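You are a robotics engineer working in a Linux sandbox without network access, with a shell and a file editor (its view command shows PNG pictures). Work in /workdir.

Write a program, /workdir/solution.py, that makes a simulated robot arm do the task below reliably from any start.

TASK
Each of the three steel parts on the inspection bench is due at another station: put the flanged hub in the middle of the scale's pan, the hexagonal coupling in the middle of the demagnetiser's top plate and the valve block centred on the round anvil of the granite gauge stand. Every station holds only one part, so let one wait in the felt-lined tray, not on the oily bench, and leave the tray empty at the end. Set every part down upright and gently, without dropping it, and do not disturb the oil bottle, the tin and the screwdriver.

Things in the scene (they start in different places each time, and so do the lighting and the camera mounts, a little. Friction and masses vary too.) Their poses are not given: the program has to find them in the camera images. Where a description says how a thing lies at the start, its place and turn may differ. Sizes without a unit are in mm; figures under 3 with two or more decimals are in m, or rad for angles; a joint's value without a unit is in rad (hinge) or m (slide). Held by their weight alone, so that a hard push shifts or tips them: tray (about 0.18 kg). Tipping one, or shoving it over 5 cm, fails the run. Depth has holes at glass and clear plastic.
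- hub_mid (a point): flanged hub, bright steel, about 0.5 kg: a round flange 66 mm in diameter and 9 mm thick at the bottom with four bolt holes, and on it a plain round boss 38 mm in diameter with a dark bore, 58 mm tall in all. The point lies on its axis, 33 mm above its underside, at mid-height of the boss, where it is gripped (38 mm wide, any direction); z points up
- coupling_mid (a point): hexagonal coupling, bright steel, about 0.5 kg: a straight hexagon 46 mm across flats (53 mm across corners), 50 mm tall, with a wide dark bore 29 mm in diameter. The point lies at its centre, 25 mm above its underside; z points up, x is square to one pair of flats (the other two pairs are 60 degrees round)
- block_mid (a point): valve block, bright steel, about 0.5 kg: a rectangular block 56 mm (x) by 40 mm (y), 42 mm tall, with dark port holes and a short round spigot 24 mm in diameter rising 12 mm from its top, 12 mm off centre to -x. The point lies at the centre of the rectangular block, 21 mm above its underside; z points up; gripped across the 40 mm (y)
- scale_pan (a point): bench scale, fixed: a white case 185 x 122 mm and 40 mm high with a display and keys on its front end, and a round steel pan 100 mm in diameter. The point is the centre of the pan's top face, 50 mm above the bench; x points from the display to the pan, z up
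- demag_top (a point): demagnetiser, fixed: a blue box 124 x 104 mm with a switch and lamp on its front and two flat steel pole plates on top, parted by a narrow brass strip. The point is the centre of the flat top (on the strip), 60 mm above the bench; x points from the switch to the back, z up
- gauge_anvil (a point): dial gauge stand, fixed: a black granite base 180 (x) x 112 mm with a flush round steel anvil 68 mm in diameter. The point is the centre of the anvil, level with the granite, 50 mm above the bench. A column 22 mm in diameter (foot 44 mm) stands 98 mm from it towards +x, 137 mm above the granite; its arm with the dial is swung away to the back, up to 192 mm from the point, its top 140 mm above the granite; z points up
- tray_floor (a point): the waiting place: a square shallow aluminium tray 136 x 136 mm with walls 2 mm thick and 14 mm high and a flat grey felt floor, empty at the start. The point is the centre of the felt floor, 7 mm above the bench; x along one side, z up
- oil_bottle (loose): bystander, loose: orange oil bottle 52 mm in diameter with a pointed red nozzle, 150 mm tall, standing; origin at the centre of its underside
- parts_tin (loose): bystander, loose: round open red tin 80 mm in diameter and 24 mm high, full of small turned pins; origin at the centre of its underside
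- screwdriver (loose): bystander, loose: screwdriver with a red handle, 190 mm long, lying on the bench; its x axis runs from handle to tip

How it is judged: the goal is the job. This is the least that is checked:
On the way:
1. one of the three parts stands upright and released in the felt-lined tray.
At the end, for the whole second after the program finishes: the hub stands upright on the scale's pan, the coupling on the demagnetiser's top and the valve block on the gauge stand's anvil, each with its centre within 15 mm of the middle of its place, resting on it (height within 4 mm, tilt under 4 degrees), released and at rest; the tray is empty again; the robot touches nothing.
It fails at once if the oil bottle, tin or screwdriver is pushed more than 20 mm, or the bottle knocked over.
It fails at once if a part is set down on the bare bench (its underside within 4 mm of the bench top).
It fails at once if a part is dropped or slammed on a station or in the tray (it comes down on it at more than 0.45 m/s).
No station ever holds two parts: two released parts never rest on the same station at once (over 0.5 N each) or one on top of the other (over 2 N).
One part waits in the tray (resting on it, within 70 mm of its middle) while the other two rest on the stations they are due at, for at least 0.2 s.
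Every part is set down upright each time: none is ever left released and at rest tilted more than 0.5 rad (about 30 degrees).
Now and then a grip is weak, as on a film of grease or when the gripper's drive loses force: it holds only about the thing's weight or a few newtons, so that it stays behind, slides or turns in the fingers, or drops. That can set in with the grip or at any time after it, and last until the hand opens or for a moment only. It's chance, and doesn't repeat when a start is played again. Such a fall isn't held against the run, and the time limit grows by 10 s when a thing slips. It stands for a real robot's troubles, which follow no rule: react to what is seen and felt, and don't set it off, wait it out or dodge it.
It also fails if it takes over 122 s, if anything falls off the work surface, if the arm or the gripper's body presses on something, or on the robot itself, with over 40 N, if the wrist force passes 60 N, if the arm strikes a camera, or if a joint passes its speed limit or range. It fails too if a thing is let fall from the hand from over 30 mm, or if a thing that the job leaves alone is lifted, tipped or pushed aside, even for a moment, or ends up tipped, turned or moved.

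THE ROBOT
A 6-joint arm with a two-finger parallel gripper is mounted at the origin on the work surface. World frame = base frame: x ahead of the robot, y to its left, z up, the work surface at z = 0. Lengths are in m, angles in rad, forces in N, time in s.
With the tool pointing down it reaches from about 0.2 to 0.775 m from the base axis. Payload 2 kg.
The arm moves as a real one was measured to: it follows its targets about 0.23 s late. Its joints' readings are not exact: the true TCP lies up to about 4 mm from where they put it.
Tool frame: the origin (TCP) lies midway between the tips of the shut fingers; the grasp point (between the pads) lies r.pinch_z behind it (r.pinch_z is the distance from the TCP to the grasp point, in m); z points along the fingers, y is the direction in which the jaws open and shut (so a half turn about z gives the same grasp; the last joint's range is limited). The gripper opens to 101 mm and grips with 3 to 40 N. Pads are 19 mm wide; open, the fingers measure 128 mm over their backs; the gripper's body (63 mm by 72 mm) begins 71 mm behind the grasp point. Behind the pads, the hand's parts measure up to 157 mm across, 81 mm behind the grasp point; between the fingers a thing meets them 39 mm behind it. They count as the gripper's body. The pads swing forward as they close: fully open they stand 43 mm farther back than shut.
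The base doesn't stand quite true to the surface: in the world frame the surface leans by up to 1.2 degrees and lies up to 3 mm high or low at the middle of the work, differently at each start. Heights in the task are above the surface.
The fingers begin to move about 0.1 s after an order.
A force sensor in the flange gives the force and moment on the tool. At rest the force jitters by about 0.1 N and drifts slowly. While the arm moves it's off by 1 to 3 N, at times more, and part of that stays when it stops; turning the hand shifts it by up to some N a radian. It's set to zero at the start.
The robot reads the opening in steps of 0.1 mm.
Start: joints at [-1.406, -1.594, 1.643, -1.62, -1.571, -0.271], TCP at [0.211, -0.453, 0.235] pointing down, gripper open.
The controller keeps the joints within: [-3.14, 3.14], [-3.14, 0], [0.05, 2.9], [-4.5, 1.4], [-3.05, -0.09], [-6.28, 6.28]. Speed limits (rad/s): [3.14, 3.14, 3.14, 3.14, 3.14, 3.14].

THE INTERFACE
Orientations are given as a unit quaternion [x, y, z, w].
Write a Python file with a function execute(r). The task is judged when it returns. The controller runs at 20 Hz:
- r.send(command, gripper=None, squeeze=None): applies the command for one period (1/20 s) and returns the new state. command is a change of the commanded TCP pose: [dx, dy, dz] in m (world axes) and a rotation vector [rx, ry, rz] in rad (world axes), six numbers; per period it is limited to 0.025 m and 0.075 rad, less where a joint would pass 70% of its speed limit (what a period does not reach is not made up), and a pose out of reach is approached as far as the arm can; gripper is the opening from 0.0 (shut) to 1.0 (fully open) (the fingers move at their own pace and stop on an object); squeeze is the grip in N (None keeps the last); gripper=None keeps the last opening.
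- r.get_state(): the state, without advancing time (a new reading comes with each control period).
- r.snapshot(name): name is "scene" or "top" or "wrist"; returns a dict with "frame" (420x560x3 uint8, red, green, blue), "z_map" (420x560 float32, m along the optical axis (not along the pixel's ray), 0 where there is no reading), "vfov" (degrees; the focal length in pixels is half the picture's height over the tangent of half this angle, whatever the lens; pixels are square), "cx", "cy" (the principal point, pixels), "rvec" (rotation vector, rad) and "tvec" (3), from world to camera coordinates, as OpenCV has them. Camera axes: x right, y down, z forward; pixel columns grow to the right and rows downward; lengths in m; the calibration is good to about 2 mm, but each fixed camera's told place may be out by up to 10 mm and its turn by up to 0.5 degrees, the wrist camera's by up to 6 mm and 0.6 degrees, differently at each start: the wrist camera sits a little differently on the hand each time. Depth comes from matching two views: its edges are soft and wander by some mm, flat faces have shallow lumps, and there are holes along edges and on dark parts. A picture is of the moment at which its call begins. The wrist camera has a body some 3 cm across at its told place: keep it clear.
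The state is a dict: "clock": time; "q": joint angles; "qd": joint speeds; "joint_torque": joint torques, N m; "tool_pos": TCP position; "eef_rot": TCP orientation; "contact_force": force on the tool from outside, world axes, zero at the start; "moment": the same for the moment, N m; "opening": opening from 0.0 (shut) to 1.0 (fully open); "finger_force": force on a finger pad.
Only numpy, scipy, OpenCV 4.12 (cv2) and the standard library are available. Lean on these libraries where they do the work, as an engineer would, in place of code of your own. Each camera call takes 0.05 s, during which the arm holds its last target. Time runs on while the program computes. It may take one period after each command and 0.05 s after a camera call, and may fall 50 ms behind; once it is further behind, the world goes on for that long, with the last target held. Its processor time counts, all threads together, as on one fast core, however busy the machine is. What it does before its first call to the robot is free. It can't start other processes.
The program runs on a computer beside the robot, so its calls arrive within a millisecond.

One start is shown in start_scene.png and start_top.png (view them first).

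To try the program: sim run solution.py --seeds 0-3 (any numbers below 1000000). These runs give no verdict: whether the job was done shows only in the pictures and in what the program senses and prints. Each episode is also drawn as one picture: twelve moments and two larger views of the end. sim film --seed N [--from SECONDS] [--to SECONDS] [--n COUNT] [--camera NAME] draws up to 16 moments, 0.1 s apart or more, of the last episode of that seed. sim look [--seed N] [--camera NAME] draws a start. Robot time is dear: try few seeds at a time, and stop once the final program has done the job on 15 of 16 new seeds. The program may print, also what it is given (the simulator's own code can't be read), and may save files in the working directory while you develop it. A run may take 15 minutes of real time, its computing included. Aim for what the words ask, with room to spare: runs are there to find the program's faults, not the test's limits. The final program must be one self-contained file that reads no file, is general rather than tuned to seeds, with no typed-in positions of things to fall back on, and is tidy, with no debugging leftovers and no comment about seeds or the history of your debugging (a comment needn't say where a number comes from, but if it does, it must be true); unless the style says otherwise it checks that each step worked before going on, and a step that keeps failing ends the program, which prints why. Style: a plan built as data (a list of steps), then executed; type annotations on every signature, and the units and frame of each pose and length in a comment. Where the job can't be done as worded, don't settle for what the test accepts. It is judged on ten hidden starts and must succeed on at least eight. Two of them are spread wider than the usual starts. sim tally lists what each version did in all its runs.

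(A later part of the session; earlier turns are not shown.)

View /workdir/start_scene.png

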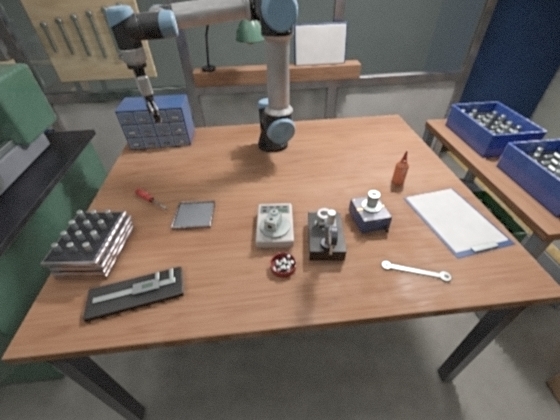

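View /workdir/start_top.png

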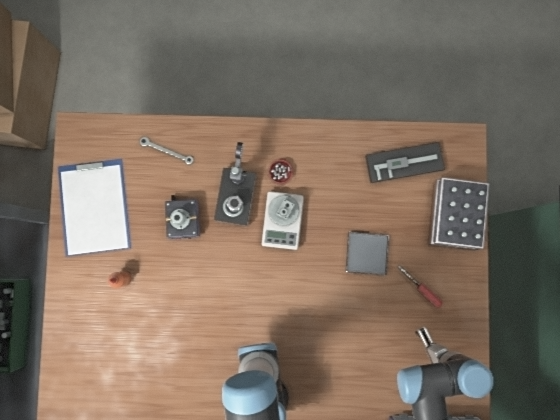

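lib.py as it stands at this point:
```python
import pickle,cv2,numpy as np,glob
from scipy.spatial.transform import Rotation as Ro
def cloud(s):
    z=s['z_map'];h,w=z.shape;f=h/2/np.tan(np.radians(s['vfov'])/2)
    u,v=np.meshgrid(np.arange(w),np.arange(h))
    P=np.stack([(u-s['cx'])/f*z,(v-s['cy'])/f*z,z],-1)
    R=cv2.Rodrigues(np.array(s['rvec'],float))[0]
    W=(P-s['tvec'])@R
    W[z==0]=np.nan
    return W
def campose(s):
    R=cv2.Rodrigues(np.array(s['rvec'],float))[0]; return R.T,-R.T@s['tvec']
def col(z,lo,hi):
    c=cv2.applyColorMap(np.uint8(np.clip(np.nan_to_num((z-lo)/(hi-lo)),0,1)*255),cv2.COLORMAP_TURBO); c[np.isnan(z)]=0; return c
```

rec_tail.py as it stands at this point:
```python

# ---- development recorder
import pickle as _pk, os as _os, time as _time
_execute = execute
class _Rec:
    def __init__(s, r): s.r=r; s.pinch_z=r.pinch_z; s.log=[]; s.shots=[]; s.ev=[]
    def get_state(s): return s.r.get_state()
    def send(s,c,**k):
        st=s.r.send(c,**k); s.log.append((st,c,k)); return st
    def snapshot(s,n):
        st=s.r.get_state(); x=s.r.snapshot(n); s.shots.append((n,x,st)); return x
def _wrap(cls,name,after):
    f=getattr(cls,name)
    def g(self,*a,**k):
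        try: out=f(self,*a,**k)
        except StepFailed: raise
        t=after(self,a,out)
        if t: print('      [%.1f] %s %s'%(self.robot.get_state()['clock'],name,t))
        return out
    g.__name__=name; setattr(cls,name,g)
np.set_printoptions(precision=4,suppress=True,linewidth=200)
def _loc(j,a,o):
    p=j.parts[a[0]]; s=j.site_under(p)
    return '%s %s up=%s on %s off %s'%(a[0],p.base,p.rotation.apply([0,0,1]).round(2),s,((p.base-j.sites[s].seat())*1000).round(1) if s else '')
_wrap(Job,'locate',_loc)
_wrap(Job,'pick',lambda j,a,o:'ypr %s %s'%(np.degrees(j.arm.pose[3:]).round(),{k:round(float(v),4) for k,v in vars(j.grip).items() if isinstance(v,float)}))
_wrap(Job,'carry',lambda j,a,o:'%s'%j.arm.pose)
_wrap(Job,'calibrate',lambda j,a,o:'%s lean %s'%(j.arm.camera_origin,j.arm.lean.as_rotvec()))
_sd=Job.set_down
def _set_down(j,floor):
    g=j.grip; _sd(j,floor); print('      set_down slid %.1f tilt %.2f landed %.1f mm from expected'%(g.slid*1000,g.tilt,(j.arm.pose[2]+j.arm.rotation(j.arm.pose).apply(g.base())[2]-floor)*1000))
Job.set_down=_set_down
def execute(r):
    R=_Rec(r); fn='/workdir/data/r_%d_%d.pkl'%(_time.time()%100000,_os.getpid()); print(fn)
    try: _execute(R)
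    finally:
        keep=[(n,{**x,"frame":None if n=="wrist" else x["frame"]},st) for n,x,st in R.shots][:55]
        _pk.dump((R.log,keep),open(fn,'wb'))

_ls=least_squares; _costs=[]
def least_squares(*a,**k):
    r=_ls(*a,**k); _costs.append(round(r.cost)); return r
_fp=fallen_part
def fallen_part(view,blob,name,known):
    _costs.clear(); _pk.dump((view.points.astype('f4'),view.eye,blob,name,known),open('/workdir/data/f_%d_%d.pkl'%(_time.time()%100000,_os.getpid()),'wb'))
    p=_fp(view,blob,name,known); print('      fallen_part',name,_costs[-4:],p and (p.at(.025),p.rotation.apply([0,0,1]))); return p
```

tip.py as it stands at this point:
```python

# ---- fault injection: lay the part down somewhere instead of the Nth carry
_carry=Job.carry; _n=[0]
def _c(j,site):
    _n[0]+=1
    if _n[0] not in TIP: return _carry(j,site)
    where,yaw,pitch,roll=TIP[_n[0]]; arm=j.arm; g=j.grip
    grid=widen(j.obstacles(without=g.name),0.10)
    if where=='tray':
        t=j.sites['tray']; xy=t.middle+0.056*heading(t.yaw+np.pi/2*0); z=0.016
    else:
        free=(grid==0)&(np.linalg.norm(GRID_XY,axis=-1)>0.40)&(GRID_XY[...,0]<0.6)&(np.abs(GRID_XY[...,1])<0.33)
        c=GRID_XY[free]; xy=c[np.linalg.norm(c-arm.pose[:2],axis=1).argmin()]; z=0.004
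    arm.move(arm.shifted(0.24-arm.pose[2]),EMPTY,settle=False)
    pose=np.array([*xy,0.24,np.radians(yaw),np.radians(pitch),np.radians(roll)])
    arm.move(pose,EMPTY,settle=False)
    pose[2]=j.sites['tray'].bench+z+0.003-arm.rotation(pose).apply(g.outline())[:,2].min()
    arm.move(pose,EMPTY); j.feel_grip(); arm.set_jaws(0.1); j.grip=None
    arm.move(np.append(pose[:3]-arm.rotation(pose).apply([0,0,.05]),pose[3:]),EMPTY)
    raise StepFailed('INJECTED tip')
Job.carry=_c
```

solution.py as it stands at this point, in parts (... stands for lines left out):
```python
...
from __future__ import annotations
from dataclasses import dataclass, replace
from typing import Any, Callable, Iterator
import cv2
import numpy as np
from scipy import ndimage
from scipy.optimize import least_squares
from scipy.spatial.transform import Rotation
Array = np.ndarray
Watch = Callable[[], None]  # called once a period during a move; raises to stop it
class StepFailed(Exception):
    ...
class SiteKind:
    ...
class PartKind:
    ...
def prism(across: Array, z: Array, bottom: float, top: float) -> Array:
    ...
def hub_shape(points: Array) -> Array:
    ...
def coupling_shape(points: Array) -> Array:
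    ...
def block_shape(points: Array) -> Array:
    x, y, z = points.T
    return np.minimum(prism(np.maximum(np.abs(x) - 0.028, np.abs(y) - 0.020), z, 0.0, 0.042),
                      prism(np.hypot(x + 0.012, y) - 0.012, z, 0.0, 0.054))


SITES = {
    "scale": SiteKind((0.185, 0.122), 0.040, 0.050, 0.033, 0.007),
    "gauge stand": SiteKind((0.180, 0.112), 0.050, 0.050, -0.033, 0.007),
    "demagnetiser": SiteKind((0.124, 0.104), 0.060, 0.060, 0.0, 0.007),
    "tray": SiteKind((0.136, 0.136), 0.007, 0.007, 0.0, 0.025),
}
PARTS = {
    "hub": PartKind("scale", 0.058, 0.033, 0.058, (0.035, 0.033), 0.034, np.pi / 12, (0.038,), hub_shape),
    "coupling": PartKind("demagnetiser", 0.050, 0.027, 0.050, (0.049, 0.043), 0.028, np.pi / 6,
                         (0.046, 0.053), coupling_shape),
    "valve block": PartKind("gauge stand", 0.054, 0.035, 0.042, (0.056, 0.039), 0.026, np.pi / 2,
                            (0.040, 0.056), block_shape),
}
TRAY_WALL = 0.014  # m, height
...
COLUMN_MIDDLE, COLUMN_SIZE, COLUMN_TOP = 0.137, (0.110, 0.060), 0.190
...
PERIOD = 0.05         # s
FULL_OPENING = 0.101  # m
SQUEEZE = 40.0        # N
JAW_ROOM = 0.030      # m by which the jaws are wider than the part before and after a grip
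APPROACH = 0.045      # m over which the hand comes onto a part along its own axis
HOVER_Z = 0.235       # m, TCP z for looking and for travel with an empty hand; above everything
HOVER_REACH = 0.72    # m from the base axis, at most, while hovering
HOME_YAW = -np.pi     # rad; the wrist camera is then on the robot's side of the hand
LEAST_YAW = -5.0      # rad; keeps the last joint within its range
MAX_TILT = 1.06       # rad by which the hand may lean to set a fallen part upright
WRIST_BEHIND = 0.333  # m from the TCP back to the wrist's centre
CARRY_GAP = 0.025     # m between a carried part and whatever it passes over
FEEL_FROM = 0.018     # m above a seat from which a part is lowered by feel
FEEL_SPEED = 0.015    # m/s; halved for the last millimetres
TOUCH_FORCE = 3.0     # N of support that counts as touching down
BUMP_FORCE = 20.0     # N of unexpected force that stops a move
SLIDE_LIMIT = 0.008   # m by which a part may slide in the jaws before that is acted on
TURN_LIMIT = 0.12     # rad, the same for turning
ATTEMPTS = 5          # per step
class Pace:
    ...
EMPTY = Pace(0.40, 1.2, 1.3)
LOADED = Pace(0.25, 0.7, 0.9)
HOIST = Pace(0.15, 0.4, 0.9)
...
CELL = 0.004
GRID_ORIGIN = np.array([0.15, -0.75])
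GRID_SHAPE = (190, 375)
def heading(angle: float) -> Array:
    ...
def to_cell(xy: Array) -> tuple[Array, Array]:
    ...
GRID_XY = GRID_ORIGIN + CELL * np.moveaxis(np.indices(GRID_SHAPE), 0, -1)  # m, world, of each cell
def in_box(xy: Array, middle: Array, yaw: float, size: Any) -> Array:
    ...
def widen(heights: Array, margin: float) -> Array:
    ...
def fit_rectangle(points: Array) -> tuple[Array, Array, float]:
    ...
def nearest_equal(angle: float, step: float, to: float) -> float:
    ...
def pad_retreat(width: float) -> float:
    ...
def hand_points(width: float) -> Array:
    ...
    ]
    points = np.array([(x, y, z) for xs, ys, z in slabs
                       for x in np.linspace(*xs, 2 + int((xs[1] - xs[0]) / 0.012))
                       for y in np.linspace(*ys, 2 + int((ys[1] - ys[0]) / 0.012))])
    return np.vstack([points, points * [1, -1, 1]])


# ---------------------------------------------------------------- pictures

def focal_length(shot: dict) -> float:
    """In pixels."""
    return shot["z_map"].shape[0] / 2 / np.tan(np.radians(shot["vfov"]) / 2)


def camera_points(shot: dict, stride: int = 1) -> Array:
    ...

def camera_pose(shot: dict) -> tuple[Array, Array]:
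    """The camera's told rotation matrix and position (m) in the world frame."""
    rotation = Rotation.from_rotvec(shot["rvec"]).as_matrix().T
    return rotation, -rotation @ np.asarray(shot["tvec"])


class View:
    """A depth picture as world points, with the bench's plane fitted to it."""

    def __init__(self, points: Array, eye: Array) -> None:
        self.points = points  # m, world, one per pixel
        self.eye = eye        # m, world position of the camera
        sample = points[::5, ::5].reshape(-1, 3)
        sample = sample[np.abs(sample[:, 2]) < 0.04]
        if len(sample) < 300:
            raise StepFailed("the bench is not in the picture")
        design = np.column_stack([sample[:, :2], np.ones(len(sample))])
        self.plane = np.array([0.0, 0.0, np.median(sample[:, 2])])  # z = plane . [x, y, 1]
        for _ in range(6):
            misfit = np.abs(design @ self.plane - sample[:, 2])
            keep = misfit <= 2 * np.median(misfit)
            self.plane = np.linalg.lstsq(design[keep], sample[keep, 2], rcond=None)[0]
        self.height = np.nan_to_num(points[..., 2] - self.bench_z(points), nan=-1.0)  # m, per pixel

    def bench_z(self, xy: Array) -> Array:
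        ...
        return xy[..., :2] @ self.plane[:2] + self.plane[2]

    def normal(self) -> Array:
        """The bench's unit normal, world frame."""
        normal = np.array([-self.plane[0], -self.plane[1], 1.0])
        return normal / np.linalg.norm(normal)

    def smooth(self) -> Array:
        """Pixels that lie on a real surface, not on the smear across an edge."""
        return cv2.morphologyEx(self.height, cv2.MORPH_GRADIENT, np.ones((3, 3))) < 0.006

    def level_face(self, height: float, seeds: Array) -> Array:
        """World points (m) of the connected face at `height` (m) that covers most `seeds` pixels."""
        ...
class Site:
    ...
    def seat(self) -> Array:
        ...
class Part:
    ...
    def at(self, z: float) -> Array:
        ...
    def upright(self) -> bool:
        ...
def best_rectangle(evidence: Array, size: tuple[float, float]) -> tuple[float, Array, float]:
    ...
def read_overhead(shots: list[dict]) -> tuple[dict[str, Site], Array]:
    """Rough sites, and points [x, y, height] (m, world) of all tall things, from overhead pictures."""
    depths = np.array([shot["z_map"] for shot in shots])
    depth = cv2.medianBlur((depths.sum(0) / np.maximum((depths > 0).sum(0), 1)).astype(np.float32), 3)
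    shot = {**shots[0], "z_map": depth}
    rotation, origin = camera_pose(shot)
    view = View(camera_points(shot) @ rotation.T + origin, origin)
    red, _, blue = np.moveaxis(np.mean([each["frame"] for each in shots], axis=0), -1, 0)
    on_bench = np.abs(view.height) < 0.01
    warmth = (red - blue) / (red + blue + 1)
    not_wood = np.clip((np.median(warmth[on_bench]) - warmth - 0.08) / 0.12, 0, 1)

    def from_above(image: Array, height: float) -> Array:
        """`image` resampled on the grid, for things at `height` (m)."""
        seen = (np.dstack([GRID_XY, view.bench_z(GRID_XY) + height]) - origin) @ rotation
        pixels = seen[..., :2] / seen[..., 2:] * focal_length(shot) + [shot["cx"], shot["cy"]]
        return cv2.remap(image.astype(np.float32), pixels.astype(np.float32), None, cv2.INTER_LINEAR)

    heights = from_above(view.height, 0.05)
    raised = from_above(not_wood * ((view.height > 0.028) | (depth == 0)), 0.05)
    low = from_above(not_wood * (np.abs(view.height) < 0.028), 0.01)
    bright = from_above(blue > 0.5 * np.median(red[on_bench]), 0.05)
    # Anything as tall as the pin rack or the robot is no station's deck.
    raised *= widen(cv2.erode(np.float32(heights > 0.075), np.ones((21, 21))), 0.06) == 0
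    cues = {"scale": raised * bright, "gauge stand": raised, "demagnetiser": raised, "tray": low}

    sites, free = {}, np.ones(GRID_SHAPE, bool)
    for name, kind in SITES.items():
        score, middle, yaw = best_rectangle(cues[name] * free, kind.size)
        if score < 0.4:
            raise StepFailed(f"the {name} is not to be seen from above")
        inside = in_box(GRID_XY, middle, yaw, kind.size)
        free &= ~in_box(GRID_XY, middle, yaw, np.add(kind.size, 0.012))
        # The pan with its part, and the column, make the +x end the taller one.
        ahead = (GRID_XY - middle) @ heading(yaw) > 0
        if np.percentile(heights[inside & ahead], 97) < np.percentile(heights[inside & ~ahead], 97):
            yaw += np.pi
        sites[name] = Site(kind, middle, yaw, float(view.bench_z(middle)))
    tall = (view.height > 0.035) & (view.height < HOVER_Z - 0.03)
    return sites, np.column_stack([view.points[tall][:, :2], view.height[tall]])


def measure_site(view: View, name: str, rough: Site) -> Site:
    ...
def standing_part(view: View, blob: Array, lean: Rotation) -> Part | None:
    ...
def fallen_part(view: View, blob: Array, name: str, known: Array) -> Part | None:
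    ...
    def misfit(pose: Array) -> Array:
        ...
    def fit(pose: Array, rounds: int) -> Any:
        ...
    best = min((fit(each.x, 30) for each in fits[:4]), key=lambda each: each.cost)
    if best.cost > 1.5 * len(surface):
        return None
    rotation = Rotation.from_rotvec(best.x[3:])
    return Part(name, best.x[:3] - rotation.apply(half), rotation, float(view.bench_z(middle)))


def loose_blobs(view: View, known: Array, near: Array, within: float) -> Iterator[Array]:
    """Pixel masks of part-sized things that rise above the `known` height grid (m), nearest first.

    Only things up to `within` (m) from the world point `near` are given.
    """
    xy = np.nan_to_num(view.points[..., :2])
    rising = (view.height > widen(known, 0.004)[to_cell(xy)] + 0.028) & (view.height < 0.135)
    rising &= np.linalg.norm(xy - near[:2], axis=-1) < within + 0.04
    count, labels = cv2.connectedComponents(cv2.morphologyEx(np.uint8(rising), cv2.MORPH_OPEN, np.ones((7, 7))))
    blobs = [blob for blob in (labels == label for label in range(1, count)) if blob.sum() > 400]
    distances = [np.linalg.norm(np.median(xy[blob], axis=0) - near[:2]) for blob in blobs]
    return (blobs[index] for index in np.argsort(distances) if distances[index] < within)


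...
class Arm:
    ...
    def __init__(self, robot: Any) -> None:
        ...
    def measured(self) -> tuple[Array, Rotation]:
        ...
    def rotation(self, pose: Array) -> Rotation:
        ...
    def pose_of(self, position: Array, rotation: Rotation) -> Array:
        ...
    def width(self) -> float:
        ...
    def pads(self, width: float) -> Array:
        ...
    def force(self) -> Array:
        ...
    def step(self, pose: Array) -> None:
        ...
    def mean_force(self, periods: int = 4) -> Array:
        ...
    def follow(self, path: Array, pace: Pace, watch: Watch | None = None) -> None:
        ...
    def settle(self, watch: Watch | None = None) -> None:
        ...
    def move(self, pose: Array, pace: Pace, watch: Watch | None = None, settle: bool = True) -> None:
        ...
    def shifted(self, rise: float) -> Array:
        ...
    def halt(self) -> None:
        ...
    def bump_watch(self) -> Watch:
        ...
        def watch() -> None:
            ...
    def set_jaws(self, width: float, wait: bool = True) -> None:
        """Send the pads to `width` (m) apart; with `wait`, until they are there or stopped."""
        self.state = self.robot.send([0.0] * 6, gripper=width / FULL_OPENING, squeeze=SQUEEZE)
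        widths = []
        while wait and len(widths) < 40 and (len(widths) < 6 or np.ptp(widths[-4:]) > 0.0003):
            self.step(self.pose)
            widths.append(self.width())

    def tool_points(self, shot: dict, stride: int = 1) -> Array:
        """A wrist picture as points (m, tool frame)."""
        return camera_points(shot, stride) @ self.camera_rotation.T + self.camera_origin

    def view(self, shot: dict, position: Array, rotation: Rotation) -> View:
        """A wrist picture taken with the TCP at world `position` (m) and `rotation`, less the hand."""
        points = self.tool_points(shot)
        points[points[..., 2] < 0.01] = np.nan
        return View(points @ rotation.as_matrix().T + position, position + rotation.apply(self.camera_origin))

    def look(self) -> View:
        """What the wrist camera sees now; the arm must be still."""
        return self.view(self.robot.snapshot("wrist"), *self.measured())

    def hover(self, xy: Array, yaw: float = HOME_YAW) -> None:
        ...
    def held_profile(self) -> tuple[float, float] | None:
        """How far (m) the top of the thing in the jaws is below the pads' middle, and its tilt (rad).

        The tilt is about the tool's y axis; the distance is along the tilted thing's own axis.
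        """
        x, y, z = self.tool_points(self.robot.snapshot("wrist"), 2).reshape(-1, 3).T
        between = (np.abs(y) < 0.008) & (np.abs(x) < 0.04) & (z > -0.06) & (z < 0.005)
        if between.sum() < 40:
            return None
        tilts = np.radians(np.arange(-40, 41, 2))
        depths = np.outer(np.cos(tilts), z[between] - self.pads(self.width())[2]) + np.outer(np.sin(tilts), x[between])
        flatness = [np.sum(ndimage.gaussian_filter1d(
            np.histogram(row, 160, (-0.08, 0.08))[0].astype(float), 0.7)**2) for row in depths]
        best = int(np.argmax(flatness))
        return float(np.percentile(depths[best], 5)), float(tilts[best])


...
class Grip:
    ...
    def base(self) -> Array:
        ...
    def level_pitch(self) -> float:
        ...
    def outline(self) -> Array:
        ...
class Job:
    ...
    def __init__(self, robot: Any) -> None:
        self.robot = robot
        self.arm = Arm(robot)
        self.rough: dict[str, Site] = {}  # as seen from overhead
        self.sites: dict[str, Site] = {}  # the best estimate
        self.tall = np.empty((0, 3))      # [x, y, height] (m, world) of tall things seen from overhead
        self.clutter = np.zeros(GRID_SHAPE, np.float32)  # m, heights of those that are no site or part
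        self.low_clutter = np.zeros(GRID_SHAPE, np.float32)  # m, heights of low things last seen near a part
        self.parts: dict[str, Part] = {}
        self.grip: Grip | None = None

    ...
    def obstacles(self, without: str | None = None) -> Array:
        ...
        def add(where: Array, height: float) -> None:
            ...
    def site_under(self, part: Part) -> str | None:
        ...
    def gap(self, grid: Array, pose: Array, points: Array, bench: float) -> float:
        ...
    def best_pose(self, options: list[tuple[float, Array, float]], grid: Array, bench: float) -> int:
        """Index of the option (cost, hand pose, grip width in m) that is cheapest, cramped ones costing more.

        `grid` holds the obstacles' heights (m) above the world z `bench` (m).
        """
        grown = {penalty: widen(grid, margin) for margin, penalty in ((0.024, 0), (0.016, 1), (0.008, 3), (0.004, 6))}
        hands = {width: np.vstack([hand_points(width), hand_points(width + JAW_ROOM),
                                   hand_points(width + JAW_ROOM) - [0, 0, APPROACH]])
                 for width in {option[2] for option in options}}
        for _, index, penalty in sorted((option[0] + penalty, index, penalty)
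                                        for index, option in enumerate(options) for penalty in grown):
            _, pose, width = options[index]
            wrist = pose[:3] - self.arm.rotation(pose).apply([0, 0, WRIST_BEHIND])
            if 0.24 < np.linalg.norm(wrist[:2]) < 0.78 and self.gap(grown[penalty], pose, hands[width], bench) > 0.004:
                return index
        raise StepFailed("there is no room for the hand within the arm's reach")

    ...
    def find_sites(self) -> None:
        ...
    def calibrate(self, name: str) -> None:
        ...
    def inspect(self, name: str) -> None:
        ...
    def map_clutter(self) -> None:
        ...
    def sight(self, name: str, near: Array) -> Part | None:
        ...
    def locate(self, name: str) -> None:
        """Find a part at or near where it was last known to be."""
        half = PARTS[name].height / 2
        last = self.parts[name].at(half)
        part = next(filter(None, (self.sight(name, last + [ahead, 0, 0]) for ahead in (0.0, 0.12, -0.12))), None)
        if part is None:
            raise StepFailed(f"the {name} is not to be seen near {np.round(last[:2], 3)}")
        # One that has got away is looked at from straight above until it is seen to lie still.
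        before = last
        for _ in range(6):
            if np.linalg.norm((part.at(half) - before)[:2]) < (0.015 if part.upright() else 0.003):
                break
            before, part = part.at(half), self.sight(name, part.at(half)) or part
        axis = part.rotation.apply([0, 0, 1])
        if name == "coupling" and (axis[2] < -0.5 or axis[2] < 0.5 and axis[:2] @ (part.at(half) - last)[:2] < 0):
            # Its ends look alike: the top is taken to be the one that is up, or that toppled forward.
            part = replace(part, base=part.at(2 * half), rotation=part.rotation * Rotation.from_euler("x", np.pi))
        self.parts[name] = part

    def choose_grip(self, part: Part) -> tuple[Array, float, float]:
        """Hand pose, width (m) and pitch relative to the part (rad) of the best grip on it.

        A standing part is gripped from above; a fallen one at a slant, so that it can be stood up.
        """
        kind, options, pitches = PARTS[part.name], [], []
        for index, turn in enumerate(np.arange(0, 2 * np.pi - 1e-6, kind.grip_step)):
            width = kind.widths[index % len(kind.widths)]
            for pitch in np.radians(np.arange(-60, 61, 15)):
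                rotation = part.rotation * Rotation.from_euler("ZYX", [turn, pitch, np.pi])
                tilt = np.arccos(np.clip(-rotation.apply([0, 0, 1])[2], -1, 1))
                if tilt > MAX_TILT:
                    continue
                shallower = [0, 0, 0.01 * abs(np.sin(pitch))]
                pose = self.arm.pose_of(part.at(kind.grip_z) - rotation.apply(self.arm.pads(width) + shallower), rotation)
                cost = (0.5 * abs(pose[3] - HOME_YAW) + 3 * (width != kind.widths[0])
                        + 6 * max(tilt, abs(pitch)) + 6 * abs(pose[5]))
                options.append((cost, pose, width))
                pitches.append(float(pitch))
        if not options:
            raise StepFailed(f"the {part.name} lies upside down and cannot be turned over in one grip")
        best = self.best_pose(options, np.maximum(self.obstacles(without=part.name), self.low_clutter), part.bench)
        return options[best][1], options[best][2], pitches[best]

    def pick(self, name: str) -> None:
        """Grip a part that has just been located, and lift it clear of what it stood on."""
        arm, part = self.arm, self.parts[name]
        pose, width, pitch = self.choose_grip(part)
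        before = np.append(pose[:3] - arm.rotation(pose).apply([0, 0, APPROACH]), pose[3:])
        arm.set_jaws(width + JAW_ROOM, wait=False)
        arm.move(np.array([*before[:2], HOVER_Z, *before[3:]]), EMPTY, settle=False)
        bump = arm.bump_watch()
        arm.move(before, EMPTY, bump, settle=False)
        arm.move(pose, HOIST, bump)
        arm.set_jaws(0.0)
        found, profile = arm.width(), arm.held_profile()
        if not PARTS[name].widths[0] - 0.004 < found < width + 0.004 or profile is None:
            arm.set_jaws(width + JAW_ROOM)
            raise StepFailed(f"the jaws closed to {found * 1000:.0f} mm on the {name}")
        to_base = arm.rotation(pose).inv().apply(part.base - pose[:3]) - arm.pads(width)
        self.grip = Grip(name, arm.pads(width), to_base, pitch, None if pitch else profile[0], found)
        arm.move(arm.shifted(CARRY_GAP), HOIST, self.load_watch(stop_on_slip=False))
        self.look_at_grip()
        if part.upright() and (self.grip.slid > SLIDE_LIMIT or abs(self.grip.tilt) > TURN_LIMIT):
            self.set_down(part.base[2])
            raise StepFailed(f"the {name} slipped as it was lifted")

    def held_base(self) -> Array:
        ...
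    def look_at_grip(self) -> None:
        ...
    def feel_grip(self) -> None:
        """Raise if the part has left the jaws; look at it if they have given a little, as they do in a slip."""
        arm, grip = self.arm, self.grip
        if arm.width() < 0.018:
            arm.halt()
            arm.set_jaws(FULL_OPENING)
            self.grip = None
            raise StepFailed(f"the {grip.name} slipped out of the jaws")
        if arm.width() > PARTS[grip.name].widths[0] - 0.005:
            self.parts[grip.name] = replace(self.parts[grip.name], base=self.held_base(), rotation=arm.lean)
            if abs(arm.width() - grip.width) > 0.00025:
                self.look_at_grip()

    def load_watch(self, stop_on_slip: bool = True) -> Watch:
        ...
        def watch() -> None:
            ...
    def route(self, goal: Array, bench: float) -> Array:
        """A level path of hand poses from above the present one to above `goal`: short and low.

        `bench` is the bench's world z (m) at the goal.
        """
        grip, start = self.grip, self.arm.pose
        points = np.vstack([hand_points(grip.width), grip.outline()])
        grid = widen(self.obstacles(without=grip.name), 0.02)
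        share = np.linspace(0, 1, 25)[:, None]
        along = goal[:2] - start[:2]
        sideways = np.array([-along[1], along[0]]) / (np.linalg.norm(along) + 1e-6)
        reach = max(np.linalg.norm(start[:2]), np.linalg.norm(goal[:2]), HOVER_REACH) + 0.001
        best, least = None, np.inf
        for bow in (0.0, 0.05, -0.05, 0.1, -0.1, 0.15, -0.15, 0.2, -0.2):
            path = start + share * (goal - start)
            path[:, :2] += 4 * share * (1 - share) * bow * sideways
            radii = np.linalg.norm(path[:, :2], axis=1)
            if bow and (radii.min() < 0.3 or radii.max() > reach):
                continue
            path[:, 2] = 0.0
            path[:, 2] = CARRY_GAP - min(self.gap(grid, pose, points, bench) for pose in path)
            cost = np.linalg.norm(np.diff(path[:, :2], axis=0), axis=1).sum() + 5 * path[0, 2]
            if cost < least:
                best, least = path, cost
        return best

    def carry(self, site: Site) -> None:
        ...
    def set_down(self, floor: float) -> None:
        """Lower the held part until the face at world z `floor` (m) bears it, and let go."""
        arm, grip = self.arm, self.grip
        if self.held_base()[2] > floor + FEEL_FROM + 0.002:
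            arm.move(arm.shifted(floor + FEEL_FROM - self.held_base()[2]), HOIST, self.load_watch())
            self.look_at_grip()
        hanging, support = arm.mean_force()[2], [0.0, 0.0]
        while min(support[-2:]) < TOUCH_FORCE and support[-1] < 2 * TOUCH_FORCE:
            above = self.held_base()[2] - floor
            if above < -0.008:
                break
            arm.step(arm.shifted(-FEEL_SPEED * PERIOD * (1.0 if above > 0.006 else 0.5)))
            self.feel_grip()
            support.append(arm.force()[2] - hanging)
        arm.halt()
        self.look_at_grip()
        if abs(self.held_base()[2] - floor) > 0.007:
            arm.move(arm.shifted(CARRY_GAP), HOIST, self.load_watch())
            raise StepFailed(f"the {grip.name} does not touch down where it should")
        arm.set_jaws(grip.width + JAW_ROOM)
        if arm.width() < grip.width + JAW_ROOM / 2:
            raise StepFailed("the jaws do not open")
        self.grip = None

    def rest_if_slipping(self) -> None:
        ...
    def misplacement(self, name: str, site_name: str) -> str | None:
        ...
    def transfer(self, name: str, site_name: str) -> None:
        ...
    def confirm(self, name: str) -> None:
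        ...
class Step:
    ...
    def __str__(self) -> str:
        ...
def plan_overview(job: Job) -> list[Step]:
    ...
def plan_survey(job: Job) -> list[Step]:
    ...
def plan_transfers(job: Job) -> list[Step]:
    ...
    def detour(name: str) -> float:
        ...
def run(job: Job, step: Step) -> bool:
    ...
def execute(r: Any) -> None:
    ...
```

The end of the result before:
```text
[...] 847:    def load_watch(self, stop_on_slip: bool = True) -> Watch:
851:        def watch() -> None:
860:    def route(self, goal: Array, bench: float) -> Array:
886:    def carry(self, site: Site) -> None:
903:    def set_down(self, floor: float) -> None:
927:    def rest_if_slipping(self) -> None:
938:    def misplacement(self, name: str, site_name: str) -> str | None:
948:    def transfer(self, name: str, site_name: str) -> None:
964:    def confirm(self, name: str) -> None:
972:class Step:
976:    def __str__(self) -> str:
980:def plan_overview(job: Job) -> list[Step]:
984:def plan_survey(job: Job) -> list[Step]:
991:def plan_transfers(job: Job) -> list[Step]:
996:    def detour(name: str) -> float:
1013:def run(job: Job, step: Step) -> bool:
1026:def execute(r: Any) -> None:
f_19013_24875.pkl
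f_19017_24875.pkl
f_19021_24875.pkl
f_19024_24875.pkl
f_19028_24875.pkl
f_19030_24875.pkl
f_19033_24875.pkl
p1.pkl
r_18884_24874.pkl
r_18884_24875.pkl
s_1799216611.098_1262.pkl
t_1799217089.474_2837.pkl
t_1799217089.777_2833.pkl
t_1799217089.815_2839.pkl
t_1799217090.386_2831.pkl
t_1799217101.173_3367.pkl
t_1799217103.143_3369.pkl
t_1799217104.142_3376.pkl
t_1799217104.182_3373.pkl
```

```bash
cd /workdir; cat > off3.py <<'E'
from lib import *
import solution as S,sys
np.set_printoptions(precision=3,suppress=True,linewidth=200)
P,eye,blob,name,known=pickle.load(open(sys.argv[1],'rb'))
v=S.View(P.astype(float),eye);part=S.fallen_part(v,blob,name,known)
class Rb: pinch_z=.015
a=S.Arm.__new__(S.Arm);a.robot=Rb;a.lean=Ro.from_rotvec(np.cross([0,0,1],v.normal()))
j=S.Job.__new__(S.Job);j.arm=a;j.obstacles=lambda without:known
low=v.smooth()&(v.height>.005)&(v.height<.03);low[low]=S.PARTS[name].shape(part.rotation.inv().apply(v.points[low]-part.base))>.008
j.low_clutter=np.zeros(S.GRID_SHAPE,'f4');np.maximum.at(j.low_clutter,S.to_cell(v.points[low]),v.height[low])
def bp(opts,grid,bench):
    im=cv2.resize(col(grid,0,.12),None,fx=4,fy=4,interpolation=0)
    for c,p,w in sorted(opts,key=lambda o:o[0])[:6]:
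        H=np.vstack([S.hand_points(w),S.hand_points(w+.03)]);W=a.rotation(p).apply(H)+p[:3];g=W[:,2]-bench-S.widen(grid,.004)[S.to_cell(W)]
        print(round(c,1),p,g.min(),H[g.argmin()])
    for q in W: x,y=S.to_cell(q);cv2.circle(im,(int(y*4),int(x*4)),1,(255,255,255))
    cv2.imwrite('m.png',im);return 0
j.best_pose=bp;j.choose_grip(part)
E
python3 off3.py data/f_19033_24875.pkl
```

View /workdir/m.png

```text
7.6 [ 0.534  0.13   0.015 -2.708  0.791 -0.183] -0.021943458650063988 [ 0.014 -0.063 -0.06 ]
7.6 [ 0.535  0.128  0.015 -2.522  0.792  0.176] -0.0075966080183116624 [ 0.014 -0.053 -0.06 ]
9.2 [ 0.534  0.13   0.015  0.433 -0.791  0.183] -0.021943458650063974 [-0.014  0.063 -0.06 ]
9.2 [ 0.535  0.128  0.015  0.619 -0.792 -0.176] -0.0075966080183116624 [-0.014  0.053 -0.06 ]
9.6 [ 0.533  0.132  0.016 -2.879  0.745 -0.529] -0.03938813089922316 [ 0.014 -0.063 -0.06 ]
9.8 [ 0.536  0.126  0.016 -2.352  0.747  0.522] -2.368337654757094e-05 [ 0.01   0.033 -0.005]
```

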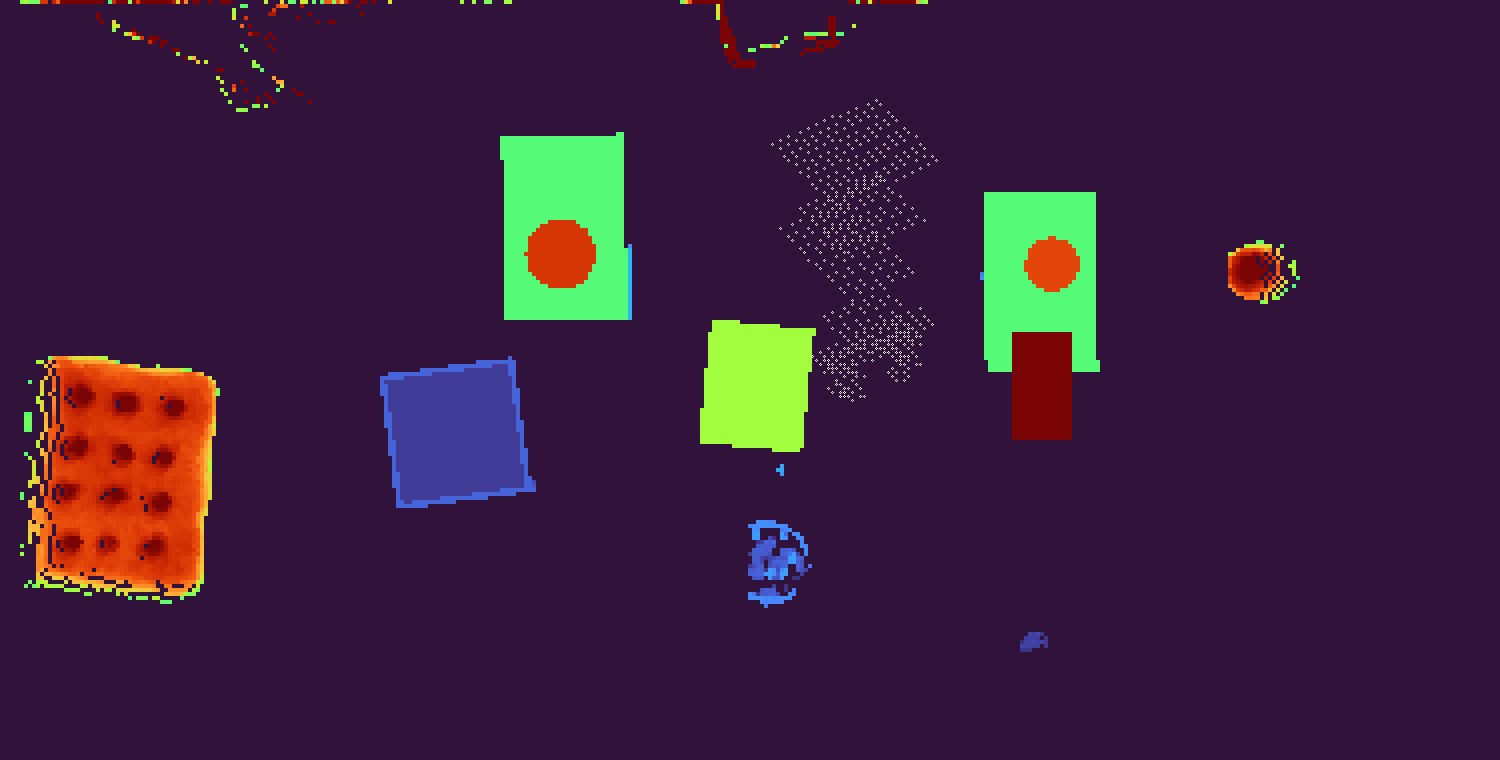

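```bash
cd /workdir; python3 - <<'E'
s=open('solution.py').read()
def rep(a,b):
    global s
    assert s.count(a)==1,a
    s=s.replace(a,b)
def between(a,b,new):
    global s
    assert s.count(a)==1 and s.count(b)>=1,(a,b)
    i=s.index(a);j=s.index(b,i);s=s[:i]+new+s[j:]
rep("np.pi / 12, (0.038,)","np.pi / 18, (0.038,)")
rep("WRIST_BEHIND = 0.333  # m from the TCP back to the wrist's centre\n","")
rep("""# ---------------------------------------------------------------- pictures
""",'''def wrist_points(position: Array, rotation: Rotation) -> Array | None:
    """Lowest world points (m) of the arm's wrist for a TCP at world `position` (m) and `rotation`.

    None if that would stretch the arm out or fold it against itself.
    """
    shoulder, tool, offset, link = np.array([0, 0, 0.1625]), 0.333, 0.1333, 0.0997  # m, as on a UR5e
    along = rotation.apply([0, 0, 1])
    centre = position - tool * along
    radius = np.linalg.norm(centre[:2])
    if radius < 0.29:
        return None
    left = np.append(heading(np.arctan2(centre[1], centre[0]) - np.arcsin(offset / radius) + np.pi / 2), 0.0)
    bend = centre - link * np.cross(along, left) / np.linalg.norm(np.cross(along, left))
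    forearm_end = bend - offset * left
    if np.linalg.norm(forearm_end - shoulder) > 0.805:
        return None
    return np.linspace(bend, forearm_end, 8) - [0, 0, 0.06]


# ---------------------------------------------------------------- pictures
''')
between("class View:","        sample = points[::5",'''class View:
    """A picture with its pixels as world points, and the bench's plane fitted to them."""

    def __init__(self, shot: dict, rotation: Array, eye: Array, below: float = np.inf) -> None:
        """`rotation` and `eye` (m) are the camera's world pose; only what is `below` that z (m) is kept."""
        self.shot, self.rotation, self.eye = shot, rotation, eye
        self.points = points = camera_points(shot) @ rotation.T + eye  # m, world, one per pixel
        points[points[..., 2] > below] = np.nan
''')
rep("""    def smooth(""",'''    def sample(self, image: Array, points: Array) -> Array:
        """Values of a per-pixel `image` where the world `points` (m; rows x columns x 3) appear."""
        seen = (points - self.eye) @ self.rotation
        pixels = seen[..., :2] / seen[..., 2:] * focal_length(self.shot) + [self.shot["cx"], self.shot["cy"]]
        return cv2.remap(image.astype(np.float32), pixels.astype(np.float32), None, cv2.INTER_LINEAR)

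    def smooth(''')
rep("""    shot = {**shots[0], "z_map": depth}
    rotation, origin = camera_pose(shot)
    view = View(camera_points(shot) @ rotation.T + origin, origin)
""","""    view = View({**shots[0], "z_map": depth}, *camera_pose(shots[0]))
""")
between("        seen = (np.dstack([GRID_XY","\n    heights = from_above","        return view.sample(image, np.dstack([GRID_XY, view.bench_z(GRID_XY) + height]))\n")
between("    def tool_points(","    def look(",'''    def view(self, shot: dict, position: Array, rotation: Rotation) -> View:
        """A wrist picture taken with the TCP at world `position` (m) and `rotation`, less the hand."""
        return View(shot, rotation.as_matrix() @ self.camera_rotation,
                    position + rotation.apply(self.camera_origin), below=position[2] - 0.01)

''')
rep("""        x, y, z = self.tool_points(self.robot.snapshot("wrist"), 2).reshape(-1, 3).T
""","""        points = camera_points(self.robot.snapshot("wrist"), 2).reshape(-1, 3)
        x, y, z = (points @ self.camera_rotation.T + self.camera_origin).T  # m, tool frame
""")
rep("def loose_blobs(",'''def shows_bore(view: View, part: Part, z: float) -> bool:
    """Whether the coupling's end face at `z` (m, part's frame) has the dark bore that marks its top."""
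    rings = np.array([[(*(radius * heading(angle)), z) for angle in np.linspace(0, 2 * np.pi, 24)]
                      for radius in (0.007, 0.0185)])
    bore, rim = np.median(view.sample(view.shot["frame"].mean(axis=2),
                                      rings @ part.rotation.as_matrix().T + part.base), axis=1)
    return bool(bore < 0.75 * rim)


def loose_blobs(''')
between("            wrist = pose[:3] - self.arm.rotation(pose)","        raise StepFailed(\"there is no room","""            wrist = wrist_points(pose[:3], self.arm.rotation(pose))
            if (wrist is not None and np.all(wrist[:, 2] - bench > grown[0][to_cell(wrist)] + 0.01)
                    and self.gap(grown[penalty], pose, hands[width], bench) > 0.004):
                return index
""")
between("        axis = part.rotation.apply([0, 0, 1])\n        if name == \"coupling\"","    def choose_grip",'''        self.parts[name] = self.right_way_up(part) if name == "coupling" and name in self.fallen else part

    def right_way_up(self, coupling: Part) -> Part:
        """The coupling with its frame turned to match its bore, as its shape is alike at both ends."""
        length = PARTS[coupling.name].height
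        axis, middle = coupling.rotation.apply([0, 0, 1]), coupling.at(length / 2)
        # The end that faces up, or else the robot, is looked at from some way off along the axis.
        facing_top = axis[2] > 0 if abs(axis[2]) > 0.3 else axis[:2] @ middle[:2] < 0
        outward = axis if facing_top else -axis
        if abs(axis[2]) < 0.7:
            yaw = nearest_equal(np.arctan2(outward[1], outward[0]), 2 * np.pi, LEAST_YAW + np.pi)
            self.arm.hover(middle + 0.08 * outward, yaw)
        if shows_bore(self.arm.look(), coupling, length if facing_top else 0.0) == facing_top:
            return coupling
        return replace(coupling, base=coupling.at(length),
                       rotation=coupling.rotation * Rotation.from_euler("x", np.pi))

''')
rep("""        self.grip: Grip | None = None
""","""        self.fallen: set[str] = set()  # parts that have fallen from the jaws and not been gripped since
        self.grip: Grip | None = None
""")
rep("""            self.grip = None
            raise StepFailed(f"the {grip.name} slipped out""","""            self.grip = None
            self.fallen.add(grip.name)
            raise StepFailed(f"the {grip.name} slipped out""")
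rep("""        arm.move(arm.shifted(CARRY_GAP), HOIST, self.load_watch(stop_on_slip=False))
""","""        self.fallen.discard(name)
        arm.move(arm.shifted(CARRY_GAP), HOIST, self.load_watch(stop_on_slip=False))
""")
rep("""above `goal`: short and low.
""","""above `goal`.

        It is short and low, and keeps to flat ground, where a part that slips is likely to stay upright.""")
rep("""        grid = widen(self.obstacles(without=grip.name), 0.02)
""","""        heights = self.obstacles(without=grip.name)
        grid = widen(heights, 0.02)
        uneven = grid + widen(-heights, 0.02) > 0.005
""")
rep("""            cost = np.linalg.norm(np.diff(path[:, :2], axis=0), axis=1).sum() + 5 * path[0, 2]
""","""            length = np.linalg.norm(np.diff(path[:, :2], axis=0), axis=1).sum()
            cost = length * (1 + 2 * uneven[to_cell(path)].mean()) + 5 * path[0, 2]
""")
open('solution.py','w').write(s)
s=open('rec_tail.py').read()
rep("_pk.dump((view.points.astype('f4'),view.eye,blob,name,known)","_pk.dump((view.shot,view.rotation,view.eye,blob,name,known)")
s+='''
_sb=shows_bore
def _ratio(view,part,z):
    rings=np.array([[(*(radius*heading(a)),z) for a in np.linspace(0,2*np.pi,24)] for radius in (0.007,0.0185)])
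    return np.median(view.sample(view.shot["frame"].mean(axis=2),rings@part.rotation.as_matrix().T+part.base),axis=1)
def shows_bore(view,part,z):
    print('      bore',_ratio(view,part,z)); cv2.imwrite('/workdir/data/bore_%d.png'%_os.getpid(),view.shot['frame'][...,::-1]); return _sb(view,part,z)
_sp=standing_part
def standing_part(view,blob,lean):
    p=_sp(view,blob,lean)
    if p and p.name=='coupling': print('      (bore/rim',_ratio(view,p,.05),')')
    return p
'''
open('rec_tail.py','w').write(s)
s=open('tip.py').read()
rep("    where,yaw,pitch,roll=TIP[_n[0]]; arm=j.arm; g=j.grip\n","    where,yaw,pitch,roll=TIP[_n[0]]; arm=j.arm; g=j.grip\n    R=arm.rotation(np.radians([0,0,0,yaw,pitch,roll]))\n")
rep("widen(j.obstacles(without=g.name),0.10)","widen(j.obstacles(without=g.name),0.092)")
rep("xy=c[np.linalg.norm(c-arm.pose[:2],axis=1).argmin()]; z=0.004","""c=c[np.argsort(np.linalg.norm(c-arm.pose[:2],axis=1))]; z=0.004; gg=widen(j.obstacles(without=g.name),.02)
        xy=next(q for q in c[::7] if wrist_points(np.append(q,.02),R) is not None and j.gap(gg,np.array([*q,.02,*np.radians([yaw,pitch,roll])]),hand_points(.1),0)>0)""")
rep("j.grip=None","j.grip=None; j.fallen.add(g.name)")
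open('tip.py','w').write(s)
E
(cat solution.py rec_tail.py; echo "TIP={1:('bench',-90,60,0),3:('bench',-240,-60,0),5:('bench',-110,-60,0)}"; cat tip.py) > dev.py; sim run dev.py --seeds 0-1 | grep -v -e 'inspect.*done' -e map_clutter -e find_sites -e 'calibrate(.*done'
```

```text
seed 0: stopped at 122.01 s: out of time (122.01 s, 1.75 s of it while the program computed)
  peaks (forces smoothed over 0.04 s; joint_speed as a share of its limit): {'wrist_N': 10.26, 'joint_speed': 0.57}
  printed:
    /workdir/data/r_19185_27333.pkl
          [5.8] calibrate [ 0.088  -0.0104 -0.1734] lean [ 0.0091 -0.0022  0.    ]
          (bore/rim [ 84.4688 199.1771] )
          [14.3] locate valve block [ 0.4605 -0.1013  0.0543] up=[-0.   -0.01  1.  ] on scale off [-2.6  0.2  0.1]
          [18.8] pick ypr [-140.    0.   -0.] {'pitch': 0.0, 'top': -0.0285, 'width': 0.0394, 'slid': 0.0, 'tilt': 0.0}
      24.0 s  transfer(valve block, tray), attempt 1: INJECTED tip
          fallen_part valve block [55, 63, 63, 63] (array([ 0.4402, -0.2901,  0.0301]), array([-0.0221, -0.9997, -0.005 ]))
          fallen_part valve block [46, 54, 60, 62] (array([ 0.4398, -0.2964,  0.0297]), array([-0.0144, -0.9998, -0.0102]))
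          fallen_part valve block [54, 79, 81, 83] (array([ 0.4402, -0.2902,  0.0299]), array([-0.0554, -0.9984, -0.0134]))
          fallen_part valve block [56, 75, 76, 77] (array([ 0.4401, -0.2896,  0.0299]), array([-0.0445, -0.999 , -0.0081]))
          [29.7] locate valve block [ 0.4412 -0.2646  0.0301] up=[-0.04 -1.   -0.01] on None off 
          [34.9] pick ypr [-94.  45.  -2.] {'pitch': -0.7854, 'width': 0.0394, 'slid': 0.0, 'tilt': 0.0}
          [39.4] carry [ 0.4208  0.1795  0.1129 -3.1416 -0.7854  0.    ]
          set_down slid 0.0 tilt 0.00 landed -5.7 mm from expected
          [46.3] locate valve block [0.4282 0.1792 0.0144] up=[-0.   -0.01  1.  ] on tray off [-1.9 -0.4  0.3]
      46.3 s  transfer(valve block, tray): done
          [48.3] locate hub [ 0.5903 -0.2558  0.062 ] up=[-0.   -0.01  1.  ] on demagnetiser off [-9.7  1.   0.5]
          [52.2] pick ypr [-182.    0.   -0.] {'pitch': 0.0, 'top': -0.0249, 'width': 0.0369, 'slid': -0.0, 'tilt': 0.0}
      57.4 s  transfer(hub, scale), attempt 1: INJECTED tip
          fallen_part hub [59, 59, 59, 59] (array([ 0.4366, -0.3096,  0.0287]), array([ 0.4774, -0.836 , -0.2706]))
          fallen_part hub [65, 65, 65, 65] (array([ 0.4361, -0.3098,  0.0281]), array([ 0.4815, -0.827 , -0.2902]))
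          [61.5] locate hub [ 0.424  -0.2892  0.0354] up=[ 0.48 -0.83 -0.29] on None off 
          [66.4] pick ypr [-238.  -46.   -3.] {'pitch': 1.0472, 'width': 0.0361, 'slid': 0.0, 'tilt': 0.0}
          [71.2] carry [ 0.4713 -0.097   0.1162 -2.618   1.0472  0.    ]
          set_down slid 0.0 tilt 0.00 landed -1.0 mm from expected
          [77.2] locate hub [ 0.467  -0.0985  0.0544] up=[-0.   -0.01  1.  ] on scale off [3.9 3.  0.2]
      77.2 s  transfer(hub, scale): done
          (bore/rim [ 85.8089 192.7448] )
          [79.0] locate coupling [0.6326 0.2123 0.0572] up=[-0.   -0.01  1.  ] on gauge stand off [ 0.8 21.1  1. ]
          [83.0] pick ypr [-193.    0.   -0.] {'pitch': 0.0, 'top': -0.023, 'width': 0.0454, 'slid': 0.0001, 'tilt': 0.0}
      88.5 s  transfer(coupling, demagnetiser), attempt 1: INJECTED tip
          fallen_part coupling [40, 40, 40, 40] (array([0.305 , 0.3707, 0.0327]), array([0.3697, 0.9291, 0.0072]))
          fallen_part coupling [37, 37, 37, 37] (array([0.3029, 0.3669, 0.0324]), array([0.3673, 0.93  , 0.0098]))
          fallen_part coupling [39, 40, 40, 40] (array([0.3053, 0.372 , 0.0325]), array([-0.3774, -0.9259, -0.0192]))
          fallen_part coupling [57, 57, 57, 57] (array([0.3053, 0.3722, 0.0325]), array([0.3599, 0.933 , 0.    ]))
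          bore [51.3542 68.9391]
          [95.7] locate coupling [0.3143 0.3956 0.0325] up=[-0.36 -0.93 -0.  ] on None off 
      95.7 s  transfer(coupling, demagnetiser), attempt 2: there is no room for the hand within the arm's reach
          fallen_part coupling [41, 41, 41, 41] (array([0.3048, 0.3719, 0.0323]), array([-0.3778, -0.9259,  0.0025]))
          bore [51.4941 61.5016]
          [99.4] locate coupling [0.2954 0.3487 0.0324] up=[ 0.38  0.93 -0.  ] on None off 
          [103.9] pick ypr [-112.  -46.   -1.] {'pitch': 0.7854, 'width': 0.0509, 'slid': 0.0, 'tilt': 0.0}
          [110.5] carry [ 0.6118 -0.2569  0.1042 -3.1416  0.7854 -0.    ]
          set_down slid 0.0 tilt 0.00 landed 3.2 mm from expected
          (bore/rim [ 89.0203 207.7884] )
          [116.0] locate coupling [ 0.6033 -0.2569  0.0621] up=[-0.   -0.01  1.  ] on demagnetiser off [ 3.3 -0.2  0.6]
     116.0 s  transfer(coupling, demagnetiser): done
          [118.0] locate valve block [0.4277 0.1795 0.0144] up=[-0.   -0.01  1.  ] on tray off [-2.4 -0.2  0.3]
          [121.8] pick ypr [-178.    0.   -0.] {'pitch': 0.0, 'top': -0.0284, 'width': 0.0394, 'slid': -0.0001, 'tilt': 0.0}
seed 1: stopped at 122.01 s: out of time (122.01 s, 1.16 s of it while the program computed)
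  peaks (forces smoothed over 0.04 s; joint_speed as a share of its limit): {'wrist_N': 12.33, 'joint_speed': 0.68}
  printed:
    /workdir/data/r_19185_27334.pkl
          [5.2] calibrate [ 0.0864 -0.004  -0.1734] lean [-0.0037  0.0152  0.    ]
          (bore/rim [110.7422 203.6409] )
          [13.9] locate hub [0.5937 0.1304 0.0615] up=[0.02 0.   1.  ] on demagnetiser off [-7.4 -0.6 -0.1]
          [17.8] pick ypr [-176.    0.   -0.] {'pitch': 0.0, 'top': -0.0245, 'width': 0.0369, 'slid': 0.0002, 'tilt': 0.0}
      23.9 s  transfer(hub, tray), attempt 1: INJECTED tip
          fallen_part hub [58, 58, 58, 58] (array([0.4475, 0.0664, 0.0311]), array([-0.0213, -0.9638, -0.2659]))
          fallen_part hub [53, 53, 53, 53] (array([0.4477, 0.0647, 0.0311]), array([-0.0201, -0.9595, -0.281 ]))
          [28.4] locate hub [0.4482 0.0887 0.0381] up=[-0.02 -0.96 -0.28] on None off 
          [33.5] pick ypr [-95.  46.  -7.] {'pitch': -1.0472, 'width': 0.0361, 'slid': 0.0, 'tilt': 0.0}
          [38.0] carry [ 0.4104  0.4024  0.0784 -3.1416 -1.0472  0.    ]
          set_down slid 0.0 tilt 0.00 landed -3.5 mm from expected
          [44.3] locate hub [0.4182 0.4033 0.0112] up=[0.02 0.   1.  ] on tray off [-1.4  1.  -0.1]
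      44.3 s  transfer(hub, tray): done
          (bore/rim [123.4883 221.4814] )
          [46.5] locate coupling [ 0.5847 -0.1104  0.0523] up=[0.02 0.   1.  ] on gauge stand off [-9.7  4.6  0.9]
          [50.5] pick ypr [-170.    0.   -0.] {'pitch': 0.0, 'top': -0.0221, 'width': 0.0454, 'slid': 0.0001, 'tilt': 0.0}
      55.8 s  transfer(coupling, demagnetiser), attempt 1: INJECTED tip
          fallen_part coupling [51, 51, 51, 51] (array([ 0.4806, -0.014 ,  0.0274]), array([ 0.4562, -0.8898,  0.0109]))
          fallen_part coupling [58, 58, 58, 58] (array([ 0.4798, -0.0129,  0.0268]), array([-0.4826,  0.8758, -0.0083]))
          bore [102.2738 104.0417]
          [61.5] locate coupling [0.4678 0.009  0.0266] up=[ 0.48 -0.88  0.01] on None off 
          [65.7] pick ypr [-241.  -29.   -1.] {'pitch': 1.0472, 'width': 0.0508, 'slid': 0.0, 'tilt': 0.0}
          [70.3] carry [ 0.6145  0.131   0.1113 -3.1416  1.0472 -0.    ]
          set_down slid 0.0 tilt 0.00 landed 1.1 mm from expected
          (bore/rim [121.6621 223.4241] )
          [76.5] locate coupling [0.6042 0.1299 0.0616] up=[0.02 0.   1.  ] on demagnetiser off [ 3.  -1.1  0. ]
      76.5 s  transfer(coupling, demagnetiser): done
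          [78.5] locate valve block [ 0.3924 -0.2676  0.0561] up=[0.02 0.   1.  ] on scale off [ 0.4 -3.1 -0.8]
          [82.5] pick ypr [-186.    0.   -0.] {'pitch': 0.0, 'top': -0.0276, 'width': 0.0394, 'slid': -0.0, 'tilt': 0.0}
      88.0 s  transfer(valve block, gauge stand), attempt 1: INJECTED tip
          fallen_part valve block [51, 54, 52, 55] (array([ 0.4212, -0.0764,  0.0336]), array([-0.3351, -0.942 ,  0.0165]))
          fallen_part valve block [47, 47, 49, 51] (array([ 0.4217, -0.068 ,  0.0334]), array([ 0.3751,  0.9269, -0.0093]))
          fallen_part valve block [54, 56, 61, 62] (array([ 0.4205, -0.0671,  0.0333]), array([ 0.3143,  0.9491, -0.021 ]))
          [92.7] locate valve block [ 0.4126 -0.0908  0.0338] up=[ 0.31  0.95 -0.02] on None off 
          [97.9] pick ypr [-110.  -46.    2.] {'pitch': 0.7854, 'width': 0.0394, 'slid': 0.0, 'tilt': 0.0}
          [102.8] carry [ 0.604  -0.115   0.1061 -3.1416  0.7854  0.    ]
          set_down slid 0.0 tilt 0.00 landed 1.4 mm from expected
          [108.8] locate valve block [ 0.5977 -0.1141  0.0519] up=[0.02 0.   1.  ] on gauge stand off [3.2 0.9 0.5]
     108.8 s  transfer(valve block, gauge stand): done
          [111.1] locate hub [0.4185 0.4028 0.0114] up=[0.02 0.   1.  ] on tray off [-1.1  0.5  0. ]
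          [114.8] pick ypr [-179.    0.   -0.] {'pitch': 0.0, 'top': -0.024, 'width': 0.0369, 'slid': 0.0001, 'tilt': 0.0}
          [119.8] carry [ 0.3922 -0.2645  0.0968 -3.1416  0.      0.    ]
seed 0 drawn, picture: /workdir/pics/film_23_0.png
seed 1 drawn, picture: /workdir/pics/film_23_1.png
2 run
```

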